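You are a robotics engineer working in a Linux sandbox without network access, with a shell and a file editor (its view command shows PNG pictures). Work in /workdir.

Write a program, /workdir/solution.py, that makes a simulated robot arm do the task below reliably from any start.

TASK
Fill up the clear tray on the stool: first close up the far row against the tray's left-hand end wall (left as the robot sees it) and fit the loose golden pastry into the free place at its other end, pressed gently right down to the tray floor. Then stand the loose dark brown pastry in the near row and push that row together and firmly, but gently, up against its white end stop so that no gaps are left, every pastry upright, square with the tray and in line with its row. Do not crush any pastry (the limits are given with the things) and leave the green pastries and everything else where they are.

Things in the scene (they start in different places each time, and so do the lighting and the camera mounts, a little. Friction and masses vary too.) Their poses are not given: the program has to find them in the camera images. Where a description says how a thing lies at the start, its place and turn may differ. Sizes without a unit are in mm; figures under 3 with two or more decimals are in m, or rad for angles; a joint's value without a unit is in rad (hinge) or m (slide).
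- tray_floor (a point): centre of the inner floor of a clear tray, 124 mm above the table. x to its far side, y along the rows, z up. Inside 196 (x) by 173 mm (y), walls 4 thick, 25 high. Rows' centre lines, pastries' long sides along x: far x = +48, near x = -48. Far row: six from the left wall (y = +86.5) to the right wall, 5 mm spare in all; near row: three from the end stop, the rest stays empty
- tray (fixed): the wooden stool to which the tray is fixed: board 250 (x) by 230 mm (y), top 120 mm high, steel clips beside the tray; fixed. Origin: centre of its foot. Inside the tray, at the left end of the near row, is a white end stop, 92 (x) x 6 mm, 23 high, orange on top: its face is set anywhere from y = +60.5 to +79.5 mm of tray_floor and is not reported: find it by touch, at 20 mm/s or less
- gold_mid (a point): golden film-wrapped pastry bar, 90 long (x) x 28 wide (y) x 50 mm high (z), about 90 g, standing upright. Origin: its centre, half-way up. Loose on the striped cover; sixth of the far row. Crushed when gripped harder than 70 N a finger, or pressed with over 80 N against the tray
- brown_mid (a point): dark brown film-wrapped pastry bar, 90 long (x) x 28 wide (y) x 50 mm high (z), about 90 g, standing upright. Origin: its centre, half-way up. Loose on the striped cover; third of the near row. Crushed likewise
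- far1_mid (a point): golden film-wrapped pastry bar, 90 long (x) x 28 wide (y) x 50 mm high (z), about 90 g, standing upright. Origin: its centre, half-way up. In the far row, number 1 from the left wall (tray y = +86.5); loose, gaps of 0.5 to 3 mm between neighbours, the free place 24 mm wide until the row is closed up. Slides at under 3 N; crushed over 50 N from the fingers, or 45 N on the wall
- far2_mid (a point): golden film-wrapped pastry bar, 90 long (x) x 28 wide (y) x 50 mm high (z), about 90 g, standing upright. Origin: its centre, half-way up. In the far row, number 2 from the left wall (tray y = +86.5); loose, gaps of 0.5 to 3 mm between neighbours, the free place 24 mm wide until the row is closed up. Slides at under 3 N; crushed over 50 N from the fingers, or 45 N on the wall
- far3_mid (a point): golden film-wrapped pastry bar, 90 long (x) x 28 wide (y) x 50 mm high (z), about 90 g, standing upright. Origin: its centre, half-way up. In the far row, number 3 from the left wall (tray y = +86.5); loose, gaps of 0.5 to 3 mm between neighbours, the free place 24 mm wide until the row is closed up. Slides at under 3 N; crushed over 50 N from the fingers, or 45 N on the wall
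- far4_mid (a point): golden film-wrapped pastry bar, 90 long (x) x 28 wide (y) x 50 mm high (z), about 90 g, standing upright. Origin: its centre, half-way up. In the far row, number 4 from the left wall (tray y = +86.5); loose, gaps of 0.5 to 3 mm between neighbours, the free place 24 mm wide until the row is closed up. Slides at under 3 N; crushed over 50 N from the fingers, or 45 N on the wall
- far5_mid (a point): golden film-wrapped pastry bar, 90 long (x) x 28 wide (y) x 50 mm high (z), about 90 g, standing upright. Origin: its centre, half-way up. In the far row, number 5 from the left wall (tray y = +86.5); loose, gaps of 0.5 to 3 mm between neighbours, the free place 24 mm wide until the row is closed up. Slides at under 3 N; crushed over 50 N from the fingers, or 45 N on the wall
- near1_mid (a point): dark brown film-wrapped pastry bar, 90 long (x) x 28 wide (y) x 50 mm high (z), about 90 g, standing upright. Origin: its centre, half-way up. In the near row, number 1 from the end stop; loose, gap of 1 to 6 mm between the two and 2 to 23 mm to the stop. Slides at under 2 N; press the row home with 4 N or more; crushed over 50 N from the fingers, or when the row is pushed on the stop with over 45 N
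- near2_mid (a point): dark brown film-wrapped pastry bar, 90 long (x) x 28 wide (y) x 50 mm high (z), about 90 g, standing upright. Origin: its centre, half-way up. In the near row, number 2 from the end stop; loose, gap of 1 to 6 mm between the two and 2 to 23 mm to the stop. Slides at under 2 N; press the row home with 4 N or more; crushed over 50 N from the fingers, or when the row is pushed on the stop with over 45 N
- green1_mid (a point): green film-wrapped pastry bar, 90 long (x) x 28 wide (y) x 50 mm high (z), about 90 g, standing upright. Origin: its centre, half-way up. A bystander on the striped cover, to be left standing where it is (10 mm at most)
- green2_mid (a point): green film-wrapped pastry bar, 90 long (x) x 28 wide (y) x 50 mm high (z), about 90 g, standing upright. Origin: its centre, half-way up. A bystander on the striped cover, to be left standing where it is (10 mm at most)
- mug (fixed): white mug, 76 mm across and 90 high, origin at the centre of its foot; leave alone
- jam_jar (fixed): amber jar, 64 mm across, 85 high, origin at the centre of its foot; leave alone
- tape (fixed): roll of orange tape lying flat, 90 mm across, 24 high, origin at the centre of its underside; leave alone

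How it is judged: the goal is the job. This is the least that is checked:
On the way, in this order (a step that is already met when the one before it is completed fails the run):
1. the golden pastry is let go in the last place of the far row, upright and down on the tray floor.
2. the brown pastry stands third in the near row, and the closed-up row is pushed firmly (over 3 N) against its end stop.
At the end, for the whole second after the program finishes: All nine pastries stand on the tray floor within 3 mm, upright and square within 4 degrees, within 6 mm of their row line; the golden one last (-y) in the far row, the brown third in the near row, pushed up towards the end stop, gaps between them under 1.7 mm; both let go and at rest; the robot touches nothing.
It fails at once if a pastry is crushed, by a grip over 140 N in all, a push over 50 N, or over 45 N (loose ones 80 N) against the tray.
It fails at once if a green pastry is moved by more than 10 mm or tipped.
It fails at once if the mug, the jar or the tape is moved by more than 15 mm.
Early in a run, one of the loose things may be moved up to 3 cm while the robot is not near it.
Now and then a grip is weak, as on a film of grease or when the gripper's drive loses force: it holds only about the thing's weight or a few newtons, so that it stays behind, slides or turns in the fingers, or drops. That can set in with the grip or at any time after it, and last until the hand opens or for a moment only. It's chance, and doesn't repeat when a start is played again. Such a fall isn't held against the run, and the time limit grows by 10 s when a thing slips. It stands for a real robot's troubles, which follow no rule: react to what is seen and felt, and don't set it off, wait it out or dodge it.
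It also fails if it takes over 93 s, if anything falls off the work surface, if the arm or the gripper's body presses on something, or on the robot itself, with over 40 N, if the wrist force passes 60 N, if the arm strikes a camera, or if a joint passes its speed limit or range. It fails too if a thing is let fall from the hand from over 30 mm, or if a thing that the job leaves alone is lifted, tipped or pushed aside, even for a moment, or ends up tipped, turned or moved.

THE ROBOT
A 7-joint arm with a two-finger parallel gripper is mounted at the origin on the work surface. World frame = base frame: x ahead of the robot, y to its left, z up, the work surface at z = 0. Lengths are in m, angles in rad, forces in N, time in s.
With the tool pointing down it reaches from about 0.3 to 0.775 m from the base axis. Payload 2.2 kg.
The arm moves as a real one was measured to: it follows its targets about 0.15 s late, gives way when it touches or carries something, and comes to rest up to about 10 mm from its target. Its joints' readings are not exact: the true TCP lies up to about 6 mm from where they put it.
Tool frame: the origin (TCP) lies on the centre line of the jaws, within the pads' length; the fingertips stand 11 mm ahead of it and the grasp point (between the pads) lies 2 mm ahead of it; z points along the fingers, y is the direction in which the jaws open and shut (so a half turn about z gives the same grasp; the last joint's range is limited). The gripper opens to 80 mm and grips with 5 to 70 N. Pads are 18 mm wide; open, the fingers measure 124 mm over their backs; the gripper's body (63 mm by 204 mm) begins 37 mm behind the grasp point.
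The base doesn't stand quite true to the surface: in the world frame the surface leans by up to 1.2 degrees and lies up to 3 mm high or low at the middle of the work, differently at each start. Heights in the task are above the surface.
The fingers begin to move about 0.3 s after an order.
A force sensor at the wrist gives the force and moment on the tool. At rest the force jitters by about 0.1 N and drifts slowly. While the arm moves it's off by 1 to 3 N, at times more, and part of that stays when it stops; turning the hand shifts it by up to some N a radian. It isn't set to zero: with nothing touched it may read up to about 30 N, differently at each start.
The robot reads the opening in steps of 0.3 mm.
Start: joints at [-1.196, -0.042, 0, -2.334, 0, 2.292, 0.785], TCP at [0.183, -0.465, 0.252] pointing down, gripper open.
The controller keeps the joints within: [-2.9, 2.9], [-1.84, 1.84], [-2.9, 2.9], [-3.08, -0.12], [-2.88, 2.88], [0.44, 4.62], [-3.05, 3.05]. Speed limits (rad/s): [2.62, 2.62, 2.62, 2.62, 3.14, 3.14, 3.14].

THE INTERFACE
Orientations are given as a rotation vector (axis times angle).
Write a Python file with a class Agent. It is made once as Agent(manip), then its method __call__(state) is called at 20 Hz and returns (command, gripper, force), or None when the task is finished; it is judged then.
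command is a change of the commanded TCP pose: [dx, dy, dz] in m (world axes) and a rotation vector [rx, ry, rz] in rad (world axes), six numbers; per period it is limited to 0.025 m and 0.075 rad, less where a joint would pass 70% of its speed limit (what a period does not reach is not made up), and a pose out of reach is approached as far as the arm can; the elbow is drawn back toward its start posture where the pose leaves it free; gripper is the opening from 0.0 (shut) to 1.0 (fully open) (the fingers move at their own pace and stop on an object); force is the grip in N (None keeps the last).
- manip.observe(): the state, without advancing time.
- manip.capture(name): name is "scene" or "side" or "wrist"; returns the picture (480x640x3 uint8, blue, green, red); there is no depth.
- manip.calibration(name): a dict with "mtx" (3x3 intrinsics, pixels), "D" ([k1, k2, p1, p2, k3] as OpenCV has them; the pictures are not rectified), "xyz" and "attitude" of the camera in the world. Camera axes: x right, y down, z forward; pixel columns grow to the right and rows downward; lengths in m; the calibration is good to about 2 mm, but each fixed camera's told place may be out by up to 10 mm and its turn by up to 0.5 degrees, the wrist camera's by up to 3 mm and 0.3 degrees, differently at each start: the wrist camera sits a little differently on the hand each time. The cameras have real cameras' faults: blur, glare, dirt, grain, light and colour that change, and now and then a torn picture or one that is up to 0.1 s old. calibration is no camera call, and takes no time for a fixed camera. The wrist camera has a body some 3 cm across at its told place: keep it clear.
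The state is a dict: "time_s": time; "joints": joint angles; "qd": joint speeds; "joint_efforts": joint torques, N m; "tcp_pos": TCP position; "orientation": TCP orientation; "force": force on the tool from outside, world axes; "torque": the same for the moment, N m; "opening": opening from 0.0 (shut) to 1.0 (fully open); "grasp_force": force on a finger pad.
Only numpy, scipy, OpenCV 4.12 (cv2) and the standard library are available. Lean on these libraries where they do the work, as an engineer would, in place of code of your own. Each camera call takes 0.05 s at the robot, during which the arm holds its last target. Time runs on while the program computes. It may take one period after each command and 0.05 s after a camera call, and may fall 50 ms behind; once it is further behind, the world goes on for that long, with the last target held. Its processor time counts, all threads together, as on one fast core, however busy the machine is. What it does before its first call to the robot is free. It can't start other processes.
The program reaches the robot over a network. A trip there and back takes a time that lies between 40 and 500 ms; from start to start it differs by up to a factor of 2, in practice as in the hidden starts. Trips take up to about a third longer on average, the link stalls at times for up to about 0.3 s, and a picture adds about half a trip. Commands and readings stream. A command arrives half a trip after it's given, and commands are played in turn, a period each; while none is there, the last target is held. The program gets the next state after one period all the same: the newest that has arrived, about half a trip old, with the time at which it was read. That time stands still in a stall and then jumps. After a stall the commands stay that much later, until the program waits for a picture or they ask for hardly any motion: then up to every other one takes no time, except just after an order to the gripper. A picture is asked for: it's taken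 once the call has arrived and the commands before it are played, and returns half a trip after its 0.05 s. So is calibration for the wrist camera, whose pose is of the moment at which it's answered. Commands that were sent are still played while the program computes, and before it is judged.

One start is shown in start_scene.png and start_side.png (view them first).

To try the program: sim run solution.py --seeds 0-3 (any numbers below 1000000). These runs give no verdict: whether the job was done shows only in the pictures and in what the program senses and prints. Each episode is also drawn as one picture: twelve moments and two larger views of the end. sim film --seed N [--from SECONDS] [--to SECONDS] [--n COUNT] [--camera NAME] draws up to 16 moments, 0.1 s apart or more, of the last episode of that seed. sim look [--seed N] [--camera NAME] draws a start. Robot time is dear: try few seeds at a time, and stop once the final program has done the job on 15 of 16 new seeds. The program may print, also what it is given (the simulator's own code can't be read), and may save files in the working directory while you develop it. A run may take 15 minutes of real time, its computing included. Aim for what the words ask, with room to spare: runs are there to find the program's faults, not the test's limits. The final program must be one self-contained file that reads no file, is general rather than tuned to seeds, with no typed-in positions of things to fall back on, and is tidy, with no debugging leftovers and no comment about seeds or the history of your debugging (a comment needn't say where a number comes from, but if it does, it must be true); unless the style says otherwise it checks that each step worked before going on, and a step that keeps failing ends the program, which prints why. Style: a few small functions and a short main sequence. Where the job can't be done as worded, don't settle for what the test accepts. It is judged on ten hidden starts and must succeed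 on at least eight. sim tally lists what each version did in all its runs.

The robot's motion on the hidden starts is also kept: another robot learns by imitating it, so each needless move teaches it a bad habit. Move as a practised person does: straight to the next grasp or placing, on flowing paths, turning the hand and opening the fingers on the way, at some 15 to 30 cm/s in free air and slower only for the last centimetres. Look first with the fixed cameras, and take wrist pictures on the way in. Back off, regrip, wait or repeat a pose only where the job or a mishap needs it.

```bash
cd /workdir; ls -la; sim --help; nproc; python3 -c "import cv2,scipy;print(cv2.__version__,scipy.__version__)"
```

View /workdir/start_scene.png

View /workdir/start_side.png

```text
total 820
drwxr-xr-x  3 agent agent   4096 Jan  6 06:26 .
drwxr-xr-x 23 root  root    4096 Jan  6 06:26 ..
drwxr-xr-x  2 agent agent   4096 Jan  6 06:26 pics
-rw-r--r--  1 agent agent 347570 Jan  1  1970 start_scene.png
-rw-r--r--  1 agent agent 476552 Jan  1  1970 start_side.png
usage: sim [-h] {run,look,film,tally} ...

positional arguments:
  {run,look,film,tally}

options:
  -h, --help            show this help message and exit
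4
4.12.0 1.16.1
```

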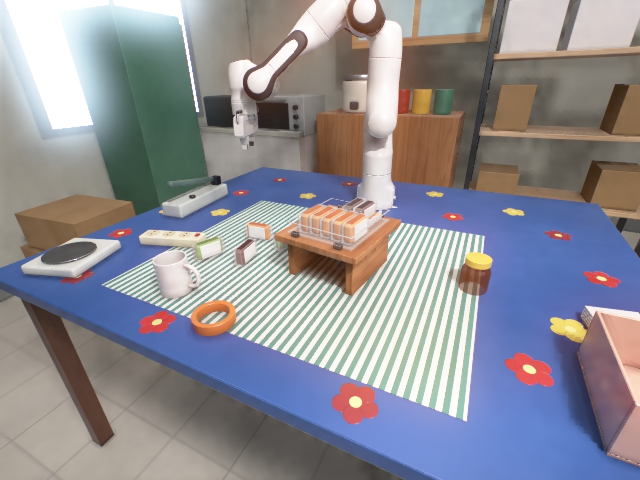

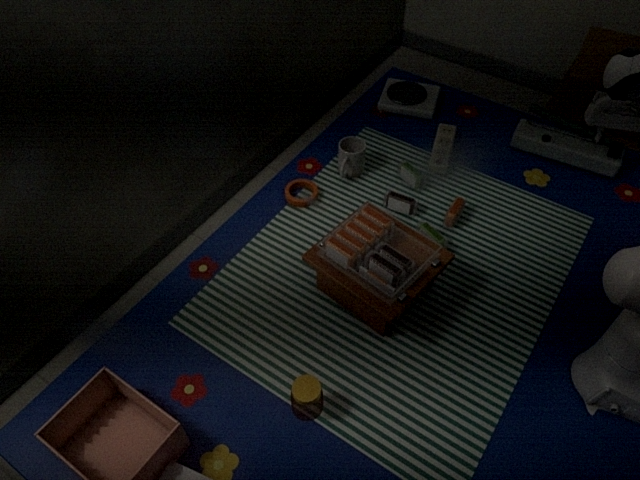

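```bash
cd /workdir; for c in run look film tally; do sim $c --help; done; ls pics; sim look --seed 1; sim look --seed 2 --camera wrist; ls pics
```

```text
usage: sim run [-h] [--seeds SEEDS] [--film] program

positional arguments:
  program

options:
  -h, --help     show this help message and exit
  --seeds SEEDS
  --film
usage: sim look [-h] [--seed SEED] [--camera CAMERA]

options:
  -h, --help       show this help message and exit
  --seed SEED
  --camera CAMERA
usage: sim film [-h] [--seed SEED] [--from START] [--to STOP] [--n N]
                [--camera CAMERA]

options:
  -h, --help       show this help message and exit
  --seed SEED
  --from START
  --to STOP
  --n N
  --camera CAMERA
usage: sim tally [-h] [program]

positional arguments:
  program

options:
  -h, --help  show this help message and exit
picture: /workdir/pics/look_1.png
picture: /workdir/pics/look_2.png
look_1.png
look_2.png
```

View /workdir/pics/look_1.png

View /workdir/pics/look_2.png

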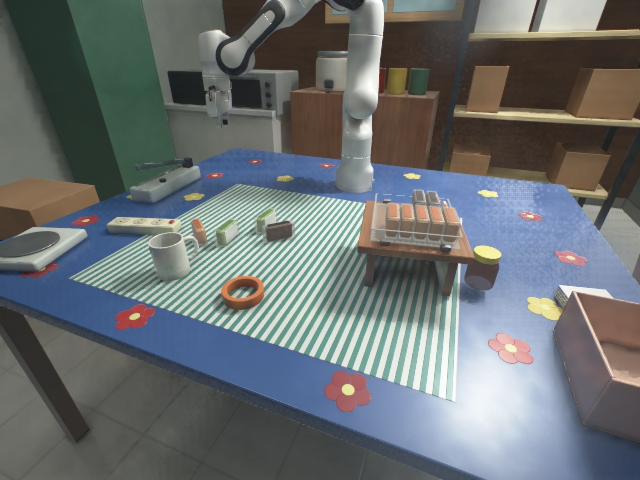

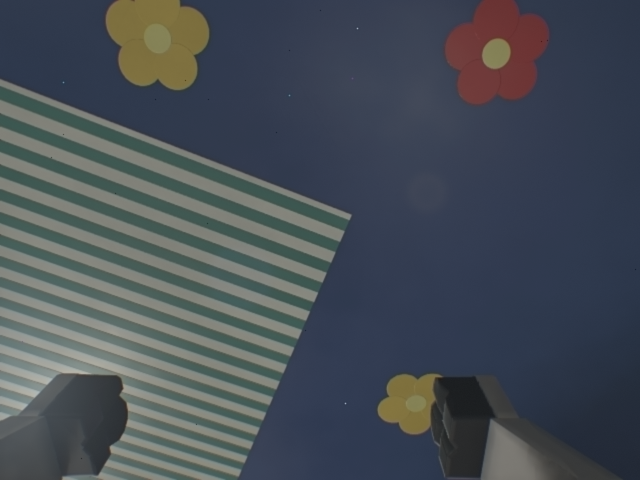

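```bash
cd /workdir; mkdir -p data; cat > probe0.py <<'E'
import numpy as np, cv2, pickle, time, os
class Agent:
    def __init__(s, m):
        s.m=m; s.g=s.run()
    def __call__(s, st):
        s.st=st
        return next(s.g,None)
    def run(s):
        m=s.m
        d={'st':s.st}
        print(s.st)
        for n in ('scene','side','wrist'):
            d[n]=[]
            for i in range(2):
                d[n].append(m.capture(n)); print(n,m.observe()['time_s'])
            d[n+'_cal']=m.calibration(n); print(d[n+'_cal'],m.observe()['time_s'])
        k=len(os.listdir('data'))
        pickle.dump(d,open('data/p0_%d_%d.pkl'%(k,os.getpid()),'wb'))
        for i in range(5):
            yield np.zeros(6),1.0,None
            print(s.st['time_s'])
E
sim run probe0.py --seeds 0; ls data
for i in 2 3 4 5 6 7 8 9; do sim look --seed $i --camera scene >/dev/null; cp pics/look_$i.png pics/sc_$i.png;  sim look --seed $i --camera side > /dev/null; cp pics/look_$i.png pics/sd_$i.png; done
python3 -c "
import cv2,numpy as np
for p in ('sc','sd'):
  im=[cv2.imread(f'pics/{p}_{i}.png') for i in range(2,10)]
  cv2.imwrite(f'pics/m_{p}.png',np.vstack([np.hstack(im[i:i+3]) if i<6 else np.hstack(im[6:]+[im[0]*0]) for i in (0,3,6)]))
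"
```

```text
seed 0: ran (2.28 s)
  peaks (forces smoothed over 0.04 s; joint_speed as a share of its limit): {'wrist_N': 0.07, 'joint_speed': 0.0}
  printed:
    {'time_s': 0.0, 'joints': array([-1.19611630e+00, -4.22845620e-02,  1.30934609e-04, -2.33712046e+00,
           -1.36982209e-07,  2.29227071e+00,  7.85430468e-01]), 'qd': array([-0.00079152, -0.00062896, -0.00081159, -0.00023543,  0.00039635,
            0.00119097, -0.00019545]), 'joint_efforts': array([ -0.13169761, -26.94503594,  -0.12766711,  21.47195709,
             0.47162461,   2.46870127,   0.05157709]), 'tcp_pos': array([ 0.18262736, -0.46421986,  0.2512158 ]), 'orientation': array([-2.59520306,  1.76790044,  0.00333366]), 'force': array([  6.84899885,  13.4210751 , -22.49671336]), 'torque': array([ 0.42140098, -0.01172968,  0.11993873]), 'grasp_force': 0.0, 'opening': 0.9991428571428571}
    scene 0.0917
    scene 0.2083
    {'mtx': array([[328.8,   0. , 319.5],
           [  0. , 328.8, 239.5],
           [  0. ,   0. ,   1. ]]), 'D': array([-0.0076,  0.0103,  0.    ,  0.    ,  0.    ]), 'xyz': array([1.21791349, 0.34095617, 0.50640569]), 'attitude': array([-1.26688813, -1.9770829 ,  1.08703074])} 0.2083
    side 0.3167
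    side 0.425
    {'mtx': array([[536.07,   0.  , 319.5 ],
           [  0.  , 536.07, 239.5 ],
           [  0.  ,   0.  ,   1.  ]]), 'D': array([0., 0., 0., 0., 0.]), 'xyz': array([0.20614712, 0.73069475, 1.03101835]), 'attitude': array([-0.81082981,  2.66122102, -0.97909522])} 0.425
    wrist 0.5333
    wrist 0.6417
    {'mtx': array([[435.18,   0.  , 328.22],
           [  0.  , 434.63, 243.86],
           [  0.  ,   0.  ,   1.  ]]), 'D': array([-5.493e-02,  6.111e-02, -2.000e-05,  1.050e-03, -2.057e-02]), 'xyz': array([ 0.19683287, -0.53842692,  0.33227575]), 'attitude': array([ 0.56449068, -2.97900856, -0.52297593])} 0.6833
    0.7333
    0.7833
    0.8333
    0.8833
    0.9333
seed 0 drawn, picture: /workdir/pics/film_1_0.png
1 run
p0_0_1000.pkl
```

View /workdir/pics/m_sc.png

View /workdir/pics/m_sd.png

View /workdir/pics/film_1_0.png

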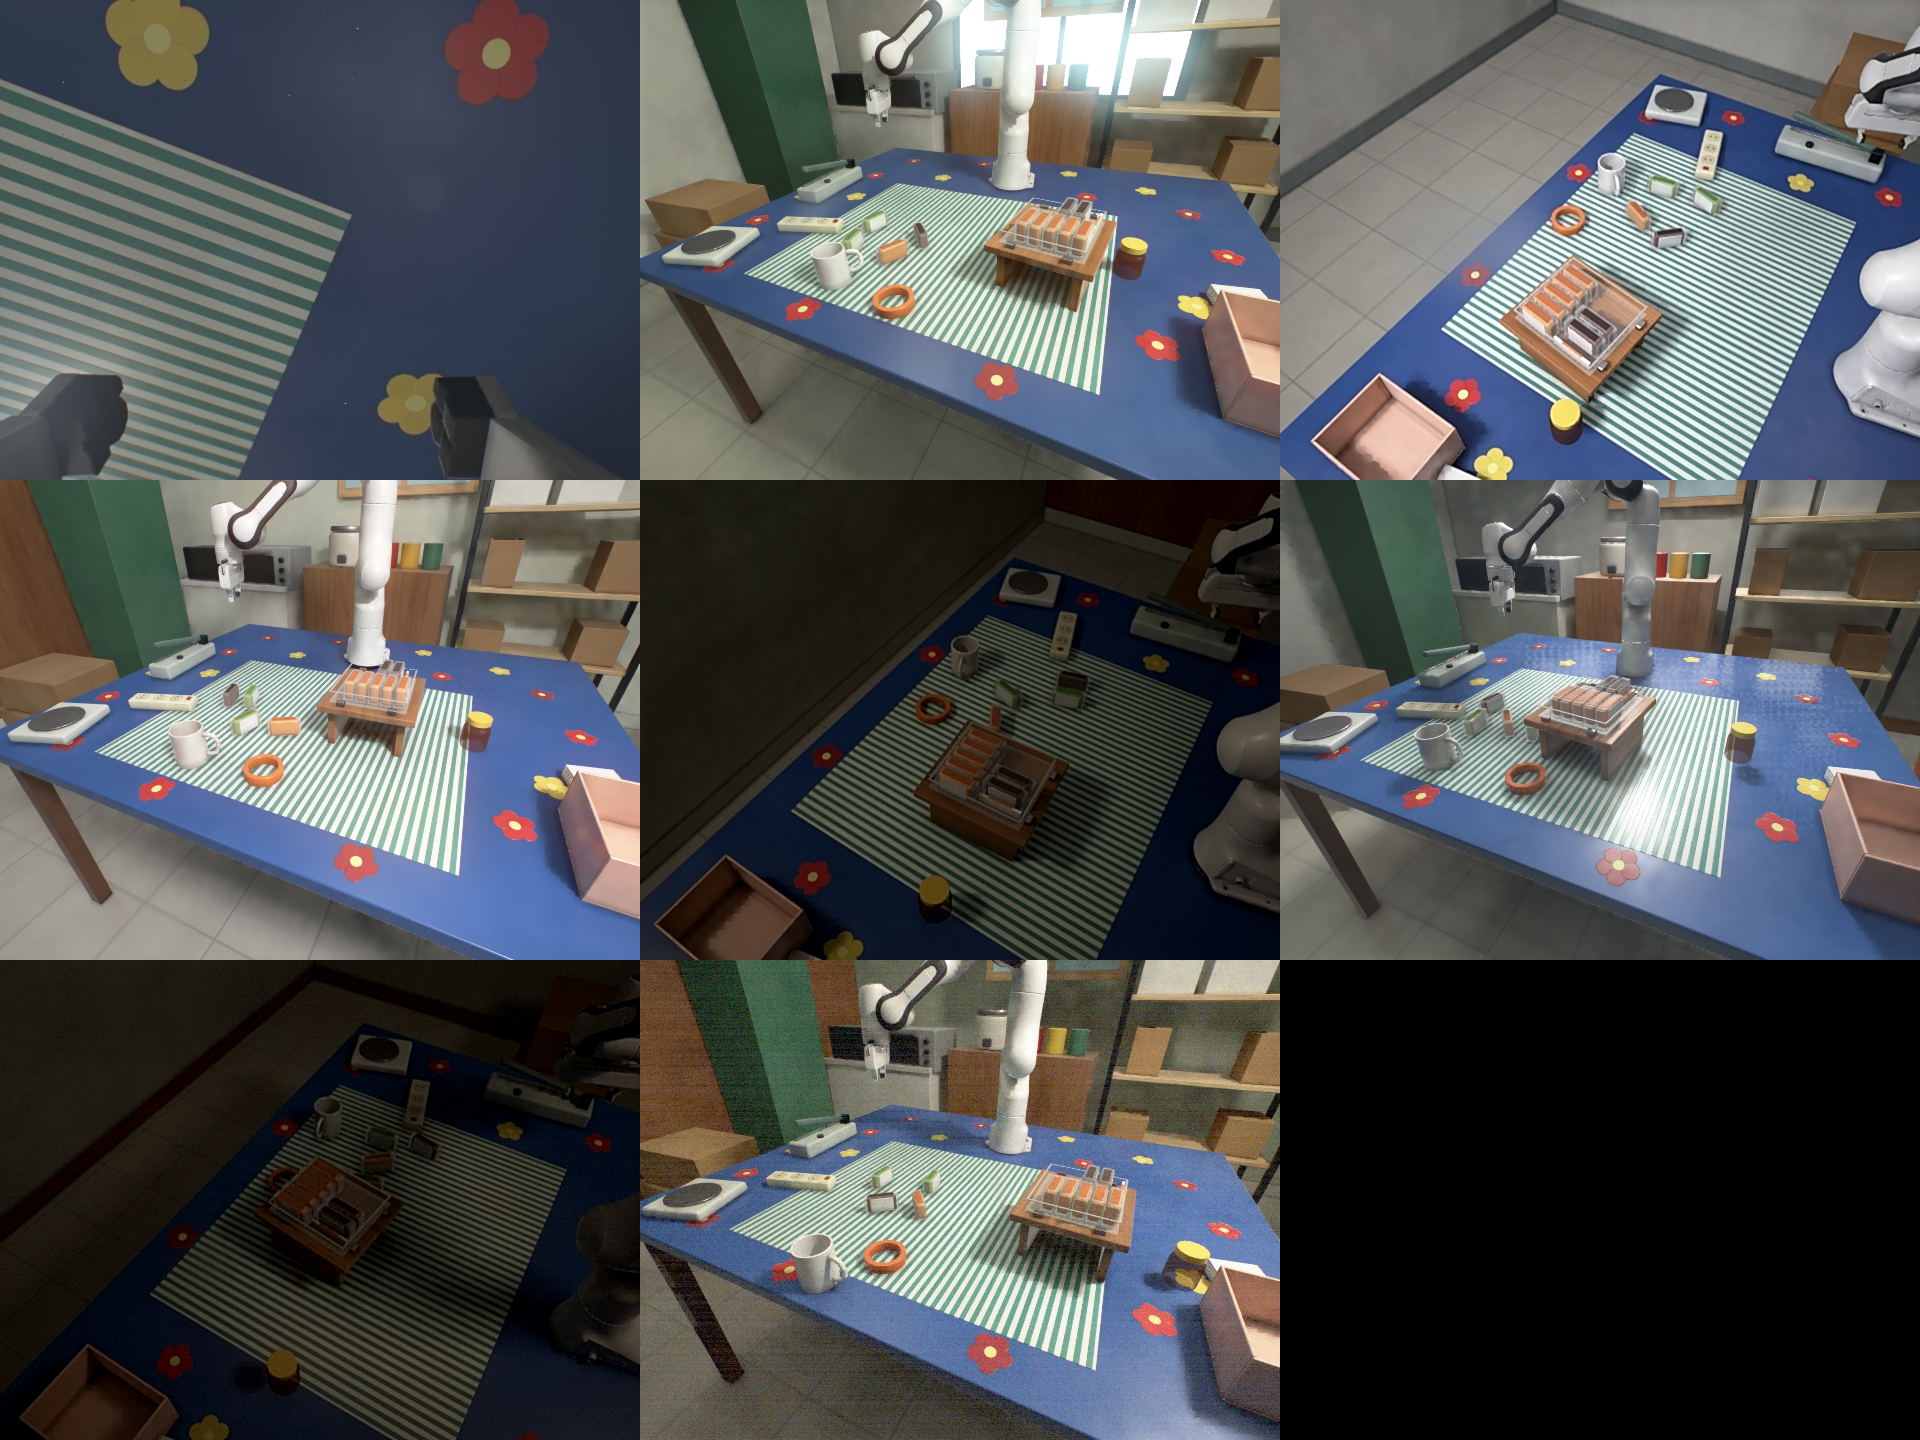

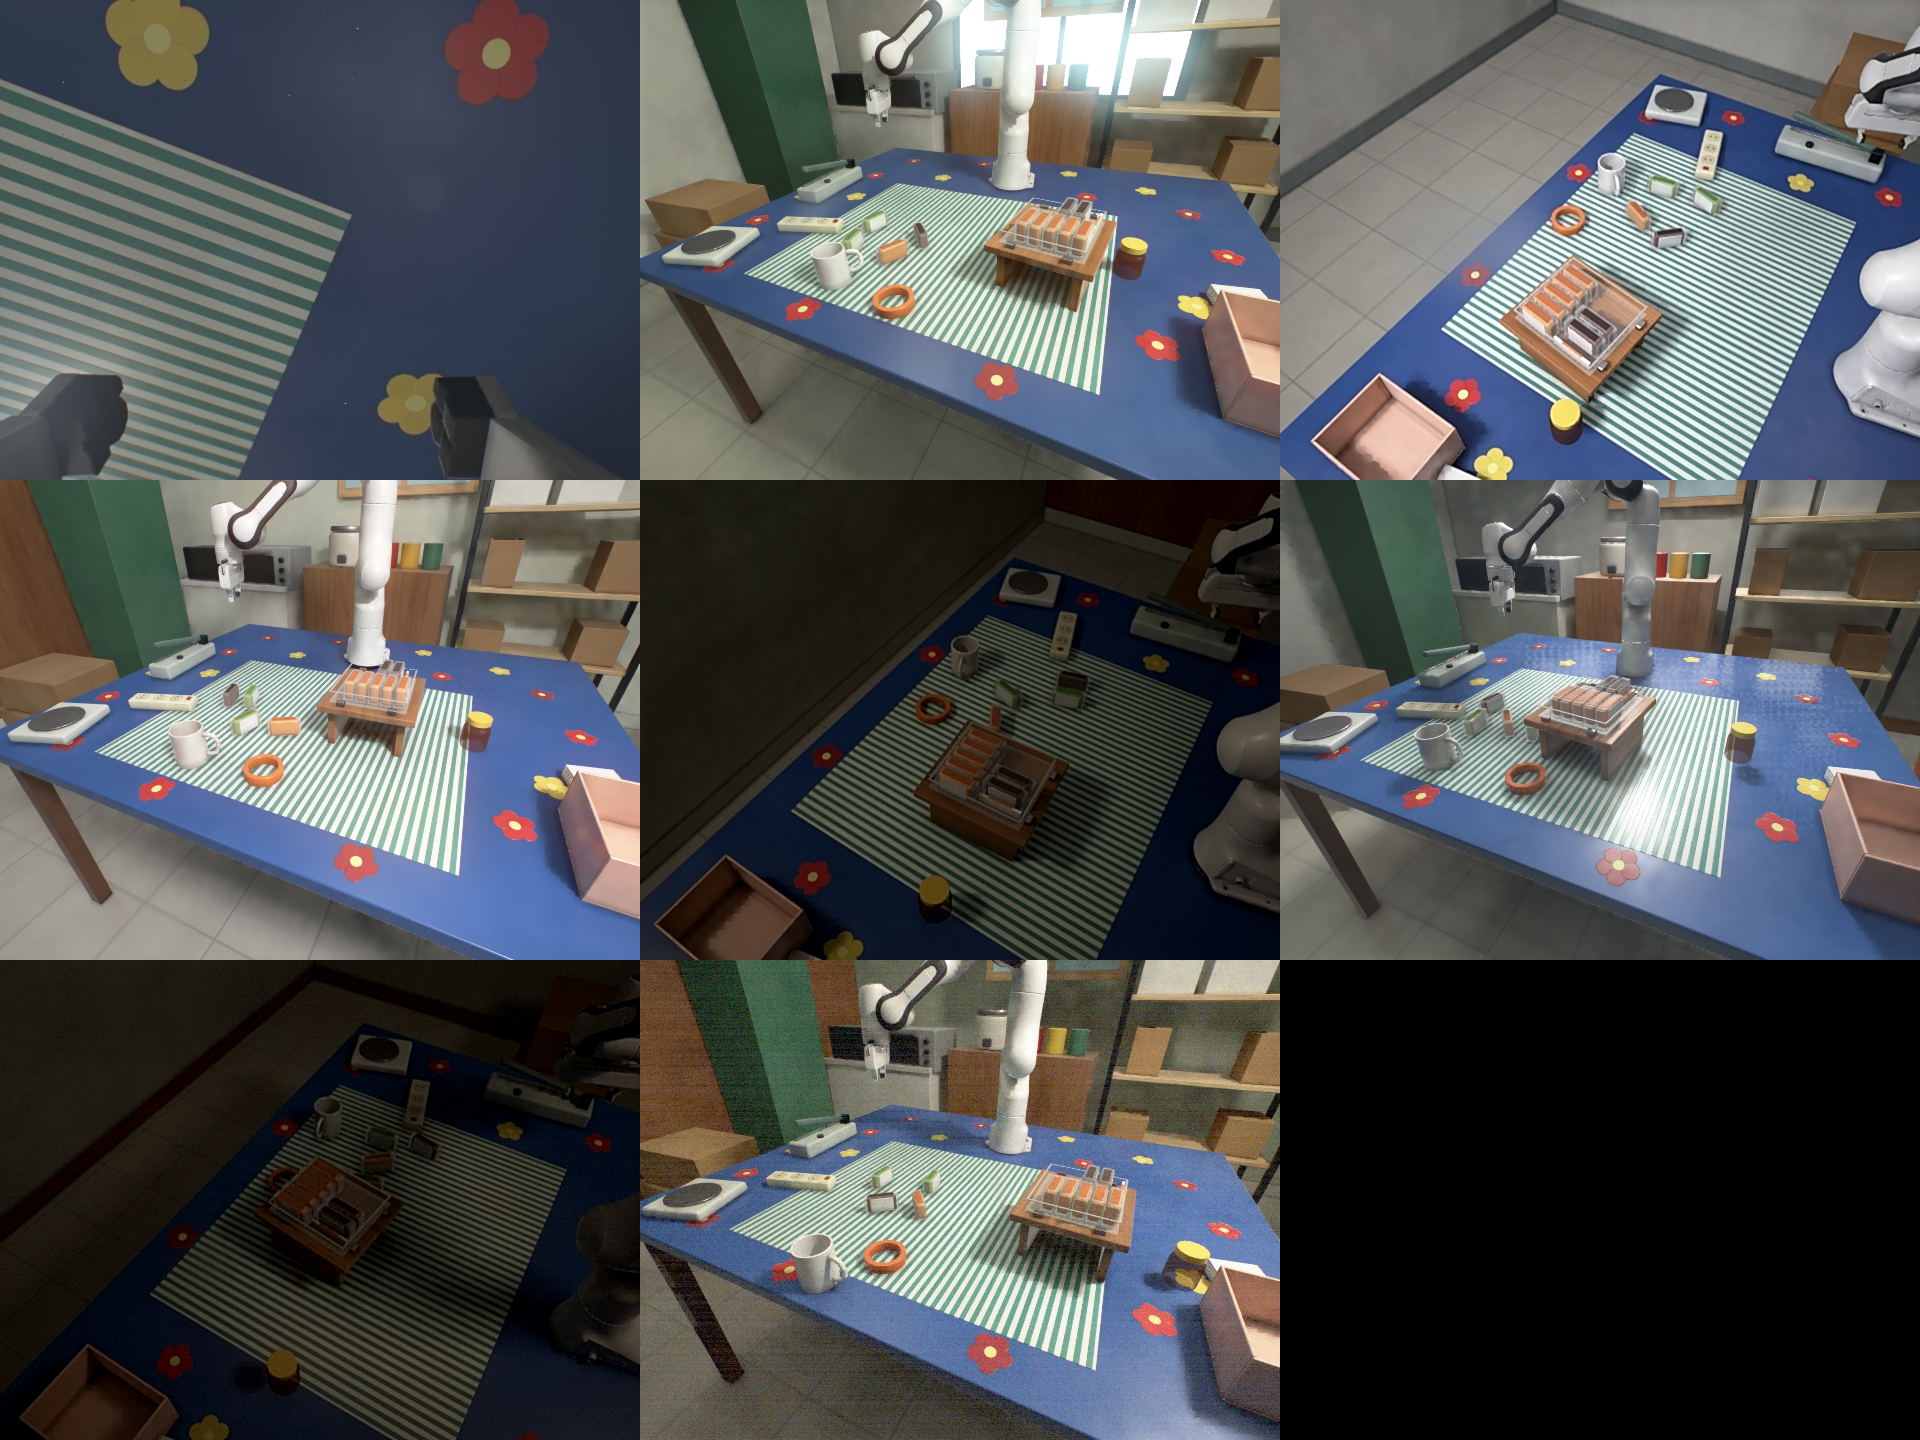

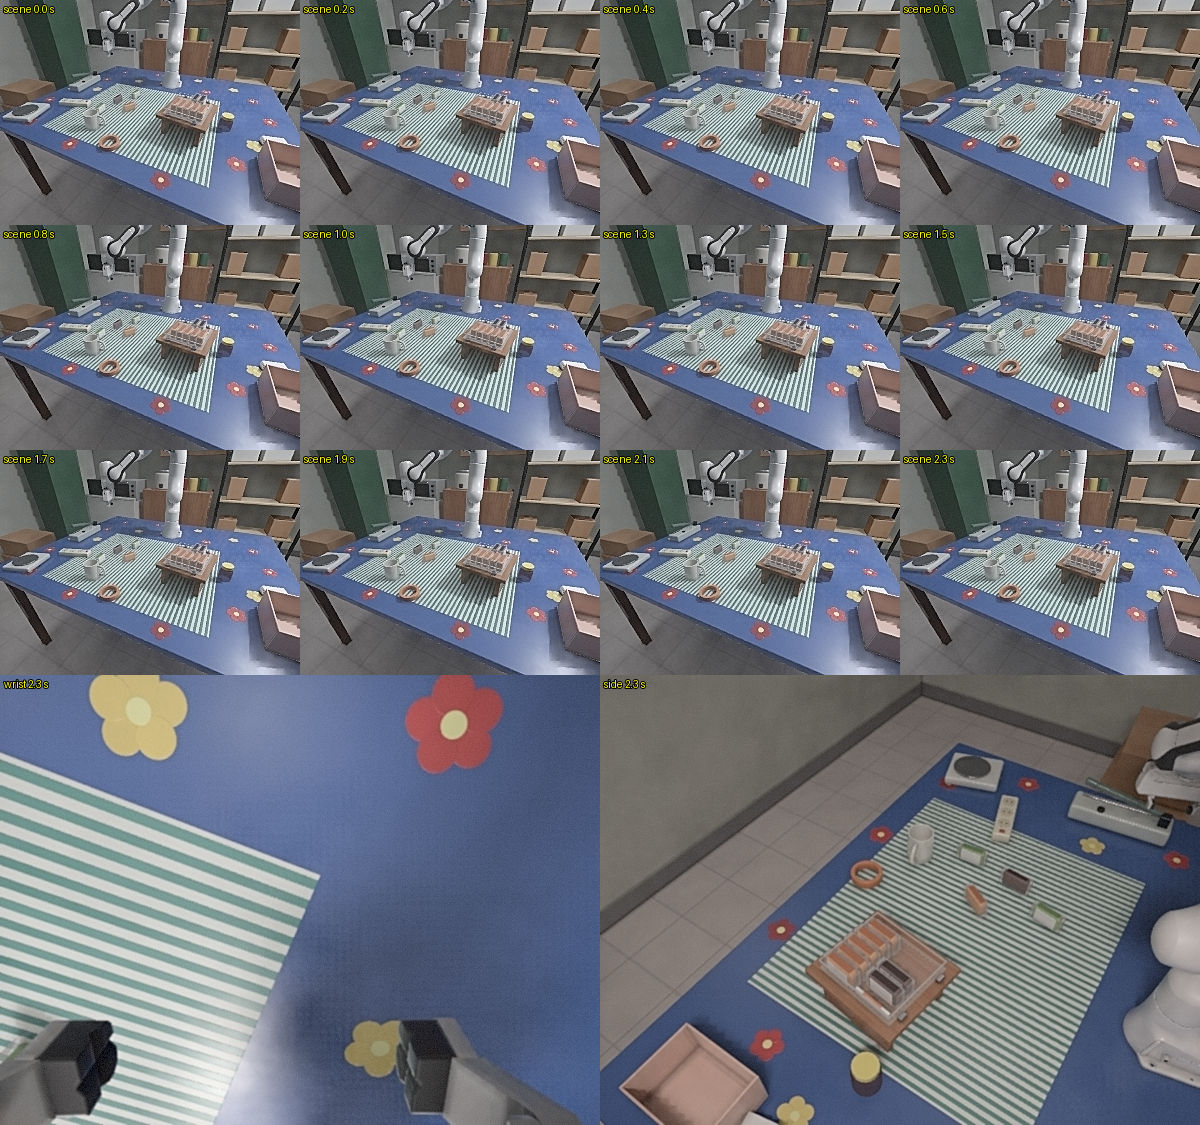

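```bash
cd /workdir; cat > probe1.py <<'E'
import numpy as np, cv2, pickle, time, os
from scipy.spatial.transform import Rotation as Ro
def down(yaw): return Ro.from_euler('z',yaw)*Ro.from_euler('x',np.pi)
class Agent:
    def __init__(s, m):
        s.m=m; s.g=s.run(); s.log=[]; s.shots=[]; s.grip=1.0
    def __call__(s, st):
        s.st=st
        r=next(s.g,None)
        s.log.append((st,s.p.copy(),s.R.as_rotvec()))
        return r
    def shot(s,n):
        im=s.m.capture(n); st=s.m.observe(); s.shots.append((n,im,s.m.calibration(n),st))
    def move(s,p,R,v=.25,T=None):
        p=np.array(p); p0,R0=s.p.copy(),s.R; rv=(R*R0.inv()).as_rotvec()
        T=T or max(np.linalg.norm(p-p0)/v*1.5,np.linalg.norm(rv)/1.0*1.5,.3); n=int(T/.05)
        for i in range(1,n+1):
            u=i/n; u=u*u*(3-2*u)
            q=p0+(p-p0)*u; Q=Ro.from_rotvec(rv*u)*R0
            c=np.r_[q-s.p,(Q*s.R.inv()).as_rotvec()]; s.p,s.R=q,Q
            yield c,s.grip,None
    def wait(s,n):
        for i in range(n): yield np.zeros(6),s.grip,None
    def run(s):
        s.p=s.st['tcp_pos'].copy(); s.R=Ro.from_rotvec(s.st['orientation'])
        for n in ('scene','side','side','wrist'): s.shot(n)
        yield from s.move([.48,-.2,.25],down(0)); yield from s.wait(10); s.shot('wrist')
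        yield from s.move([.5,.1,.32],down(0)); yield from s.wait(10); s.shot('wrist')
        s.grip=.35
        yield from s.move([.52,.1,.28],down(-1.57)); yield from s.wait(14); s.shot('wrist');s.shot('scene')
        s.grip=0
        for d in ([0,.002,0],[0,.002,0],[0,-.002,0],[0,-.002,0],[0,0,-.003]):
            yield from s.move(s.p+d,s.R); yield from s.wait(6)
        s.shot('wrist')
        for i in range(30):
            s.p=s.p+[0,.0007,0]; yield np.r_[0,.0007,0,0,0,0],0,None
        yield from s.wait(10)
        k=len(os.listdir('data'))
        pickle.dump((s.log,s.shots),open('data/p1_%.4f.pkl'%s.shots[0][2]['xyz'][0],'wb'))
        print(s.shots[0][2]['xyz'][0])
E
sim run probe1.py --seeds 0-2; ls data
```

```text
seed 0: ran (15.54 s)
  peaks (forces smoothed over 0.04 s; joint_speed as a share of its limit): {'wrist_N': 0.79, 'joint_speed': 0.32}
  printed:
    1.217913487837034
seed 1: ran (15.92 s)
  peaks (forces smoothed over 0.04 s; joint_speed as a share of its limit): {'wrist_N': 0.78, 'joint_speed': 0.32}
  printed:
    1.2297568856189978
seed 2: ran (15.54 s)
  peaks (forces smoothed over 0.04 s; joint_speed as a share of its limit): {'wrist_N': 0.8, 'joint_speed': 0.32}
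  printed:
    1.2340456722211868
seed 0 drawn, picture: /workdir/pics/film_4_0.png
seed 1 drawn, picture: /workdir/pics/film_4_1.png
seed 2 drawn, picture: /workdir/pics/film_4_2.png
3 run
p0_0_1000.pkl
p1_1.2179.pkl
p1_1.2298.pkl
p1_1.2340.pkl
```

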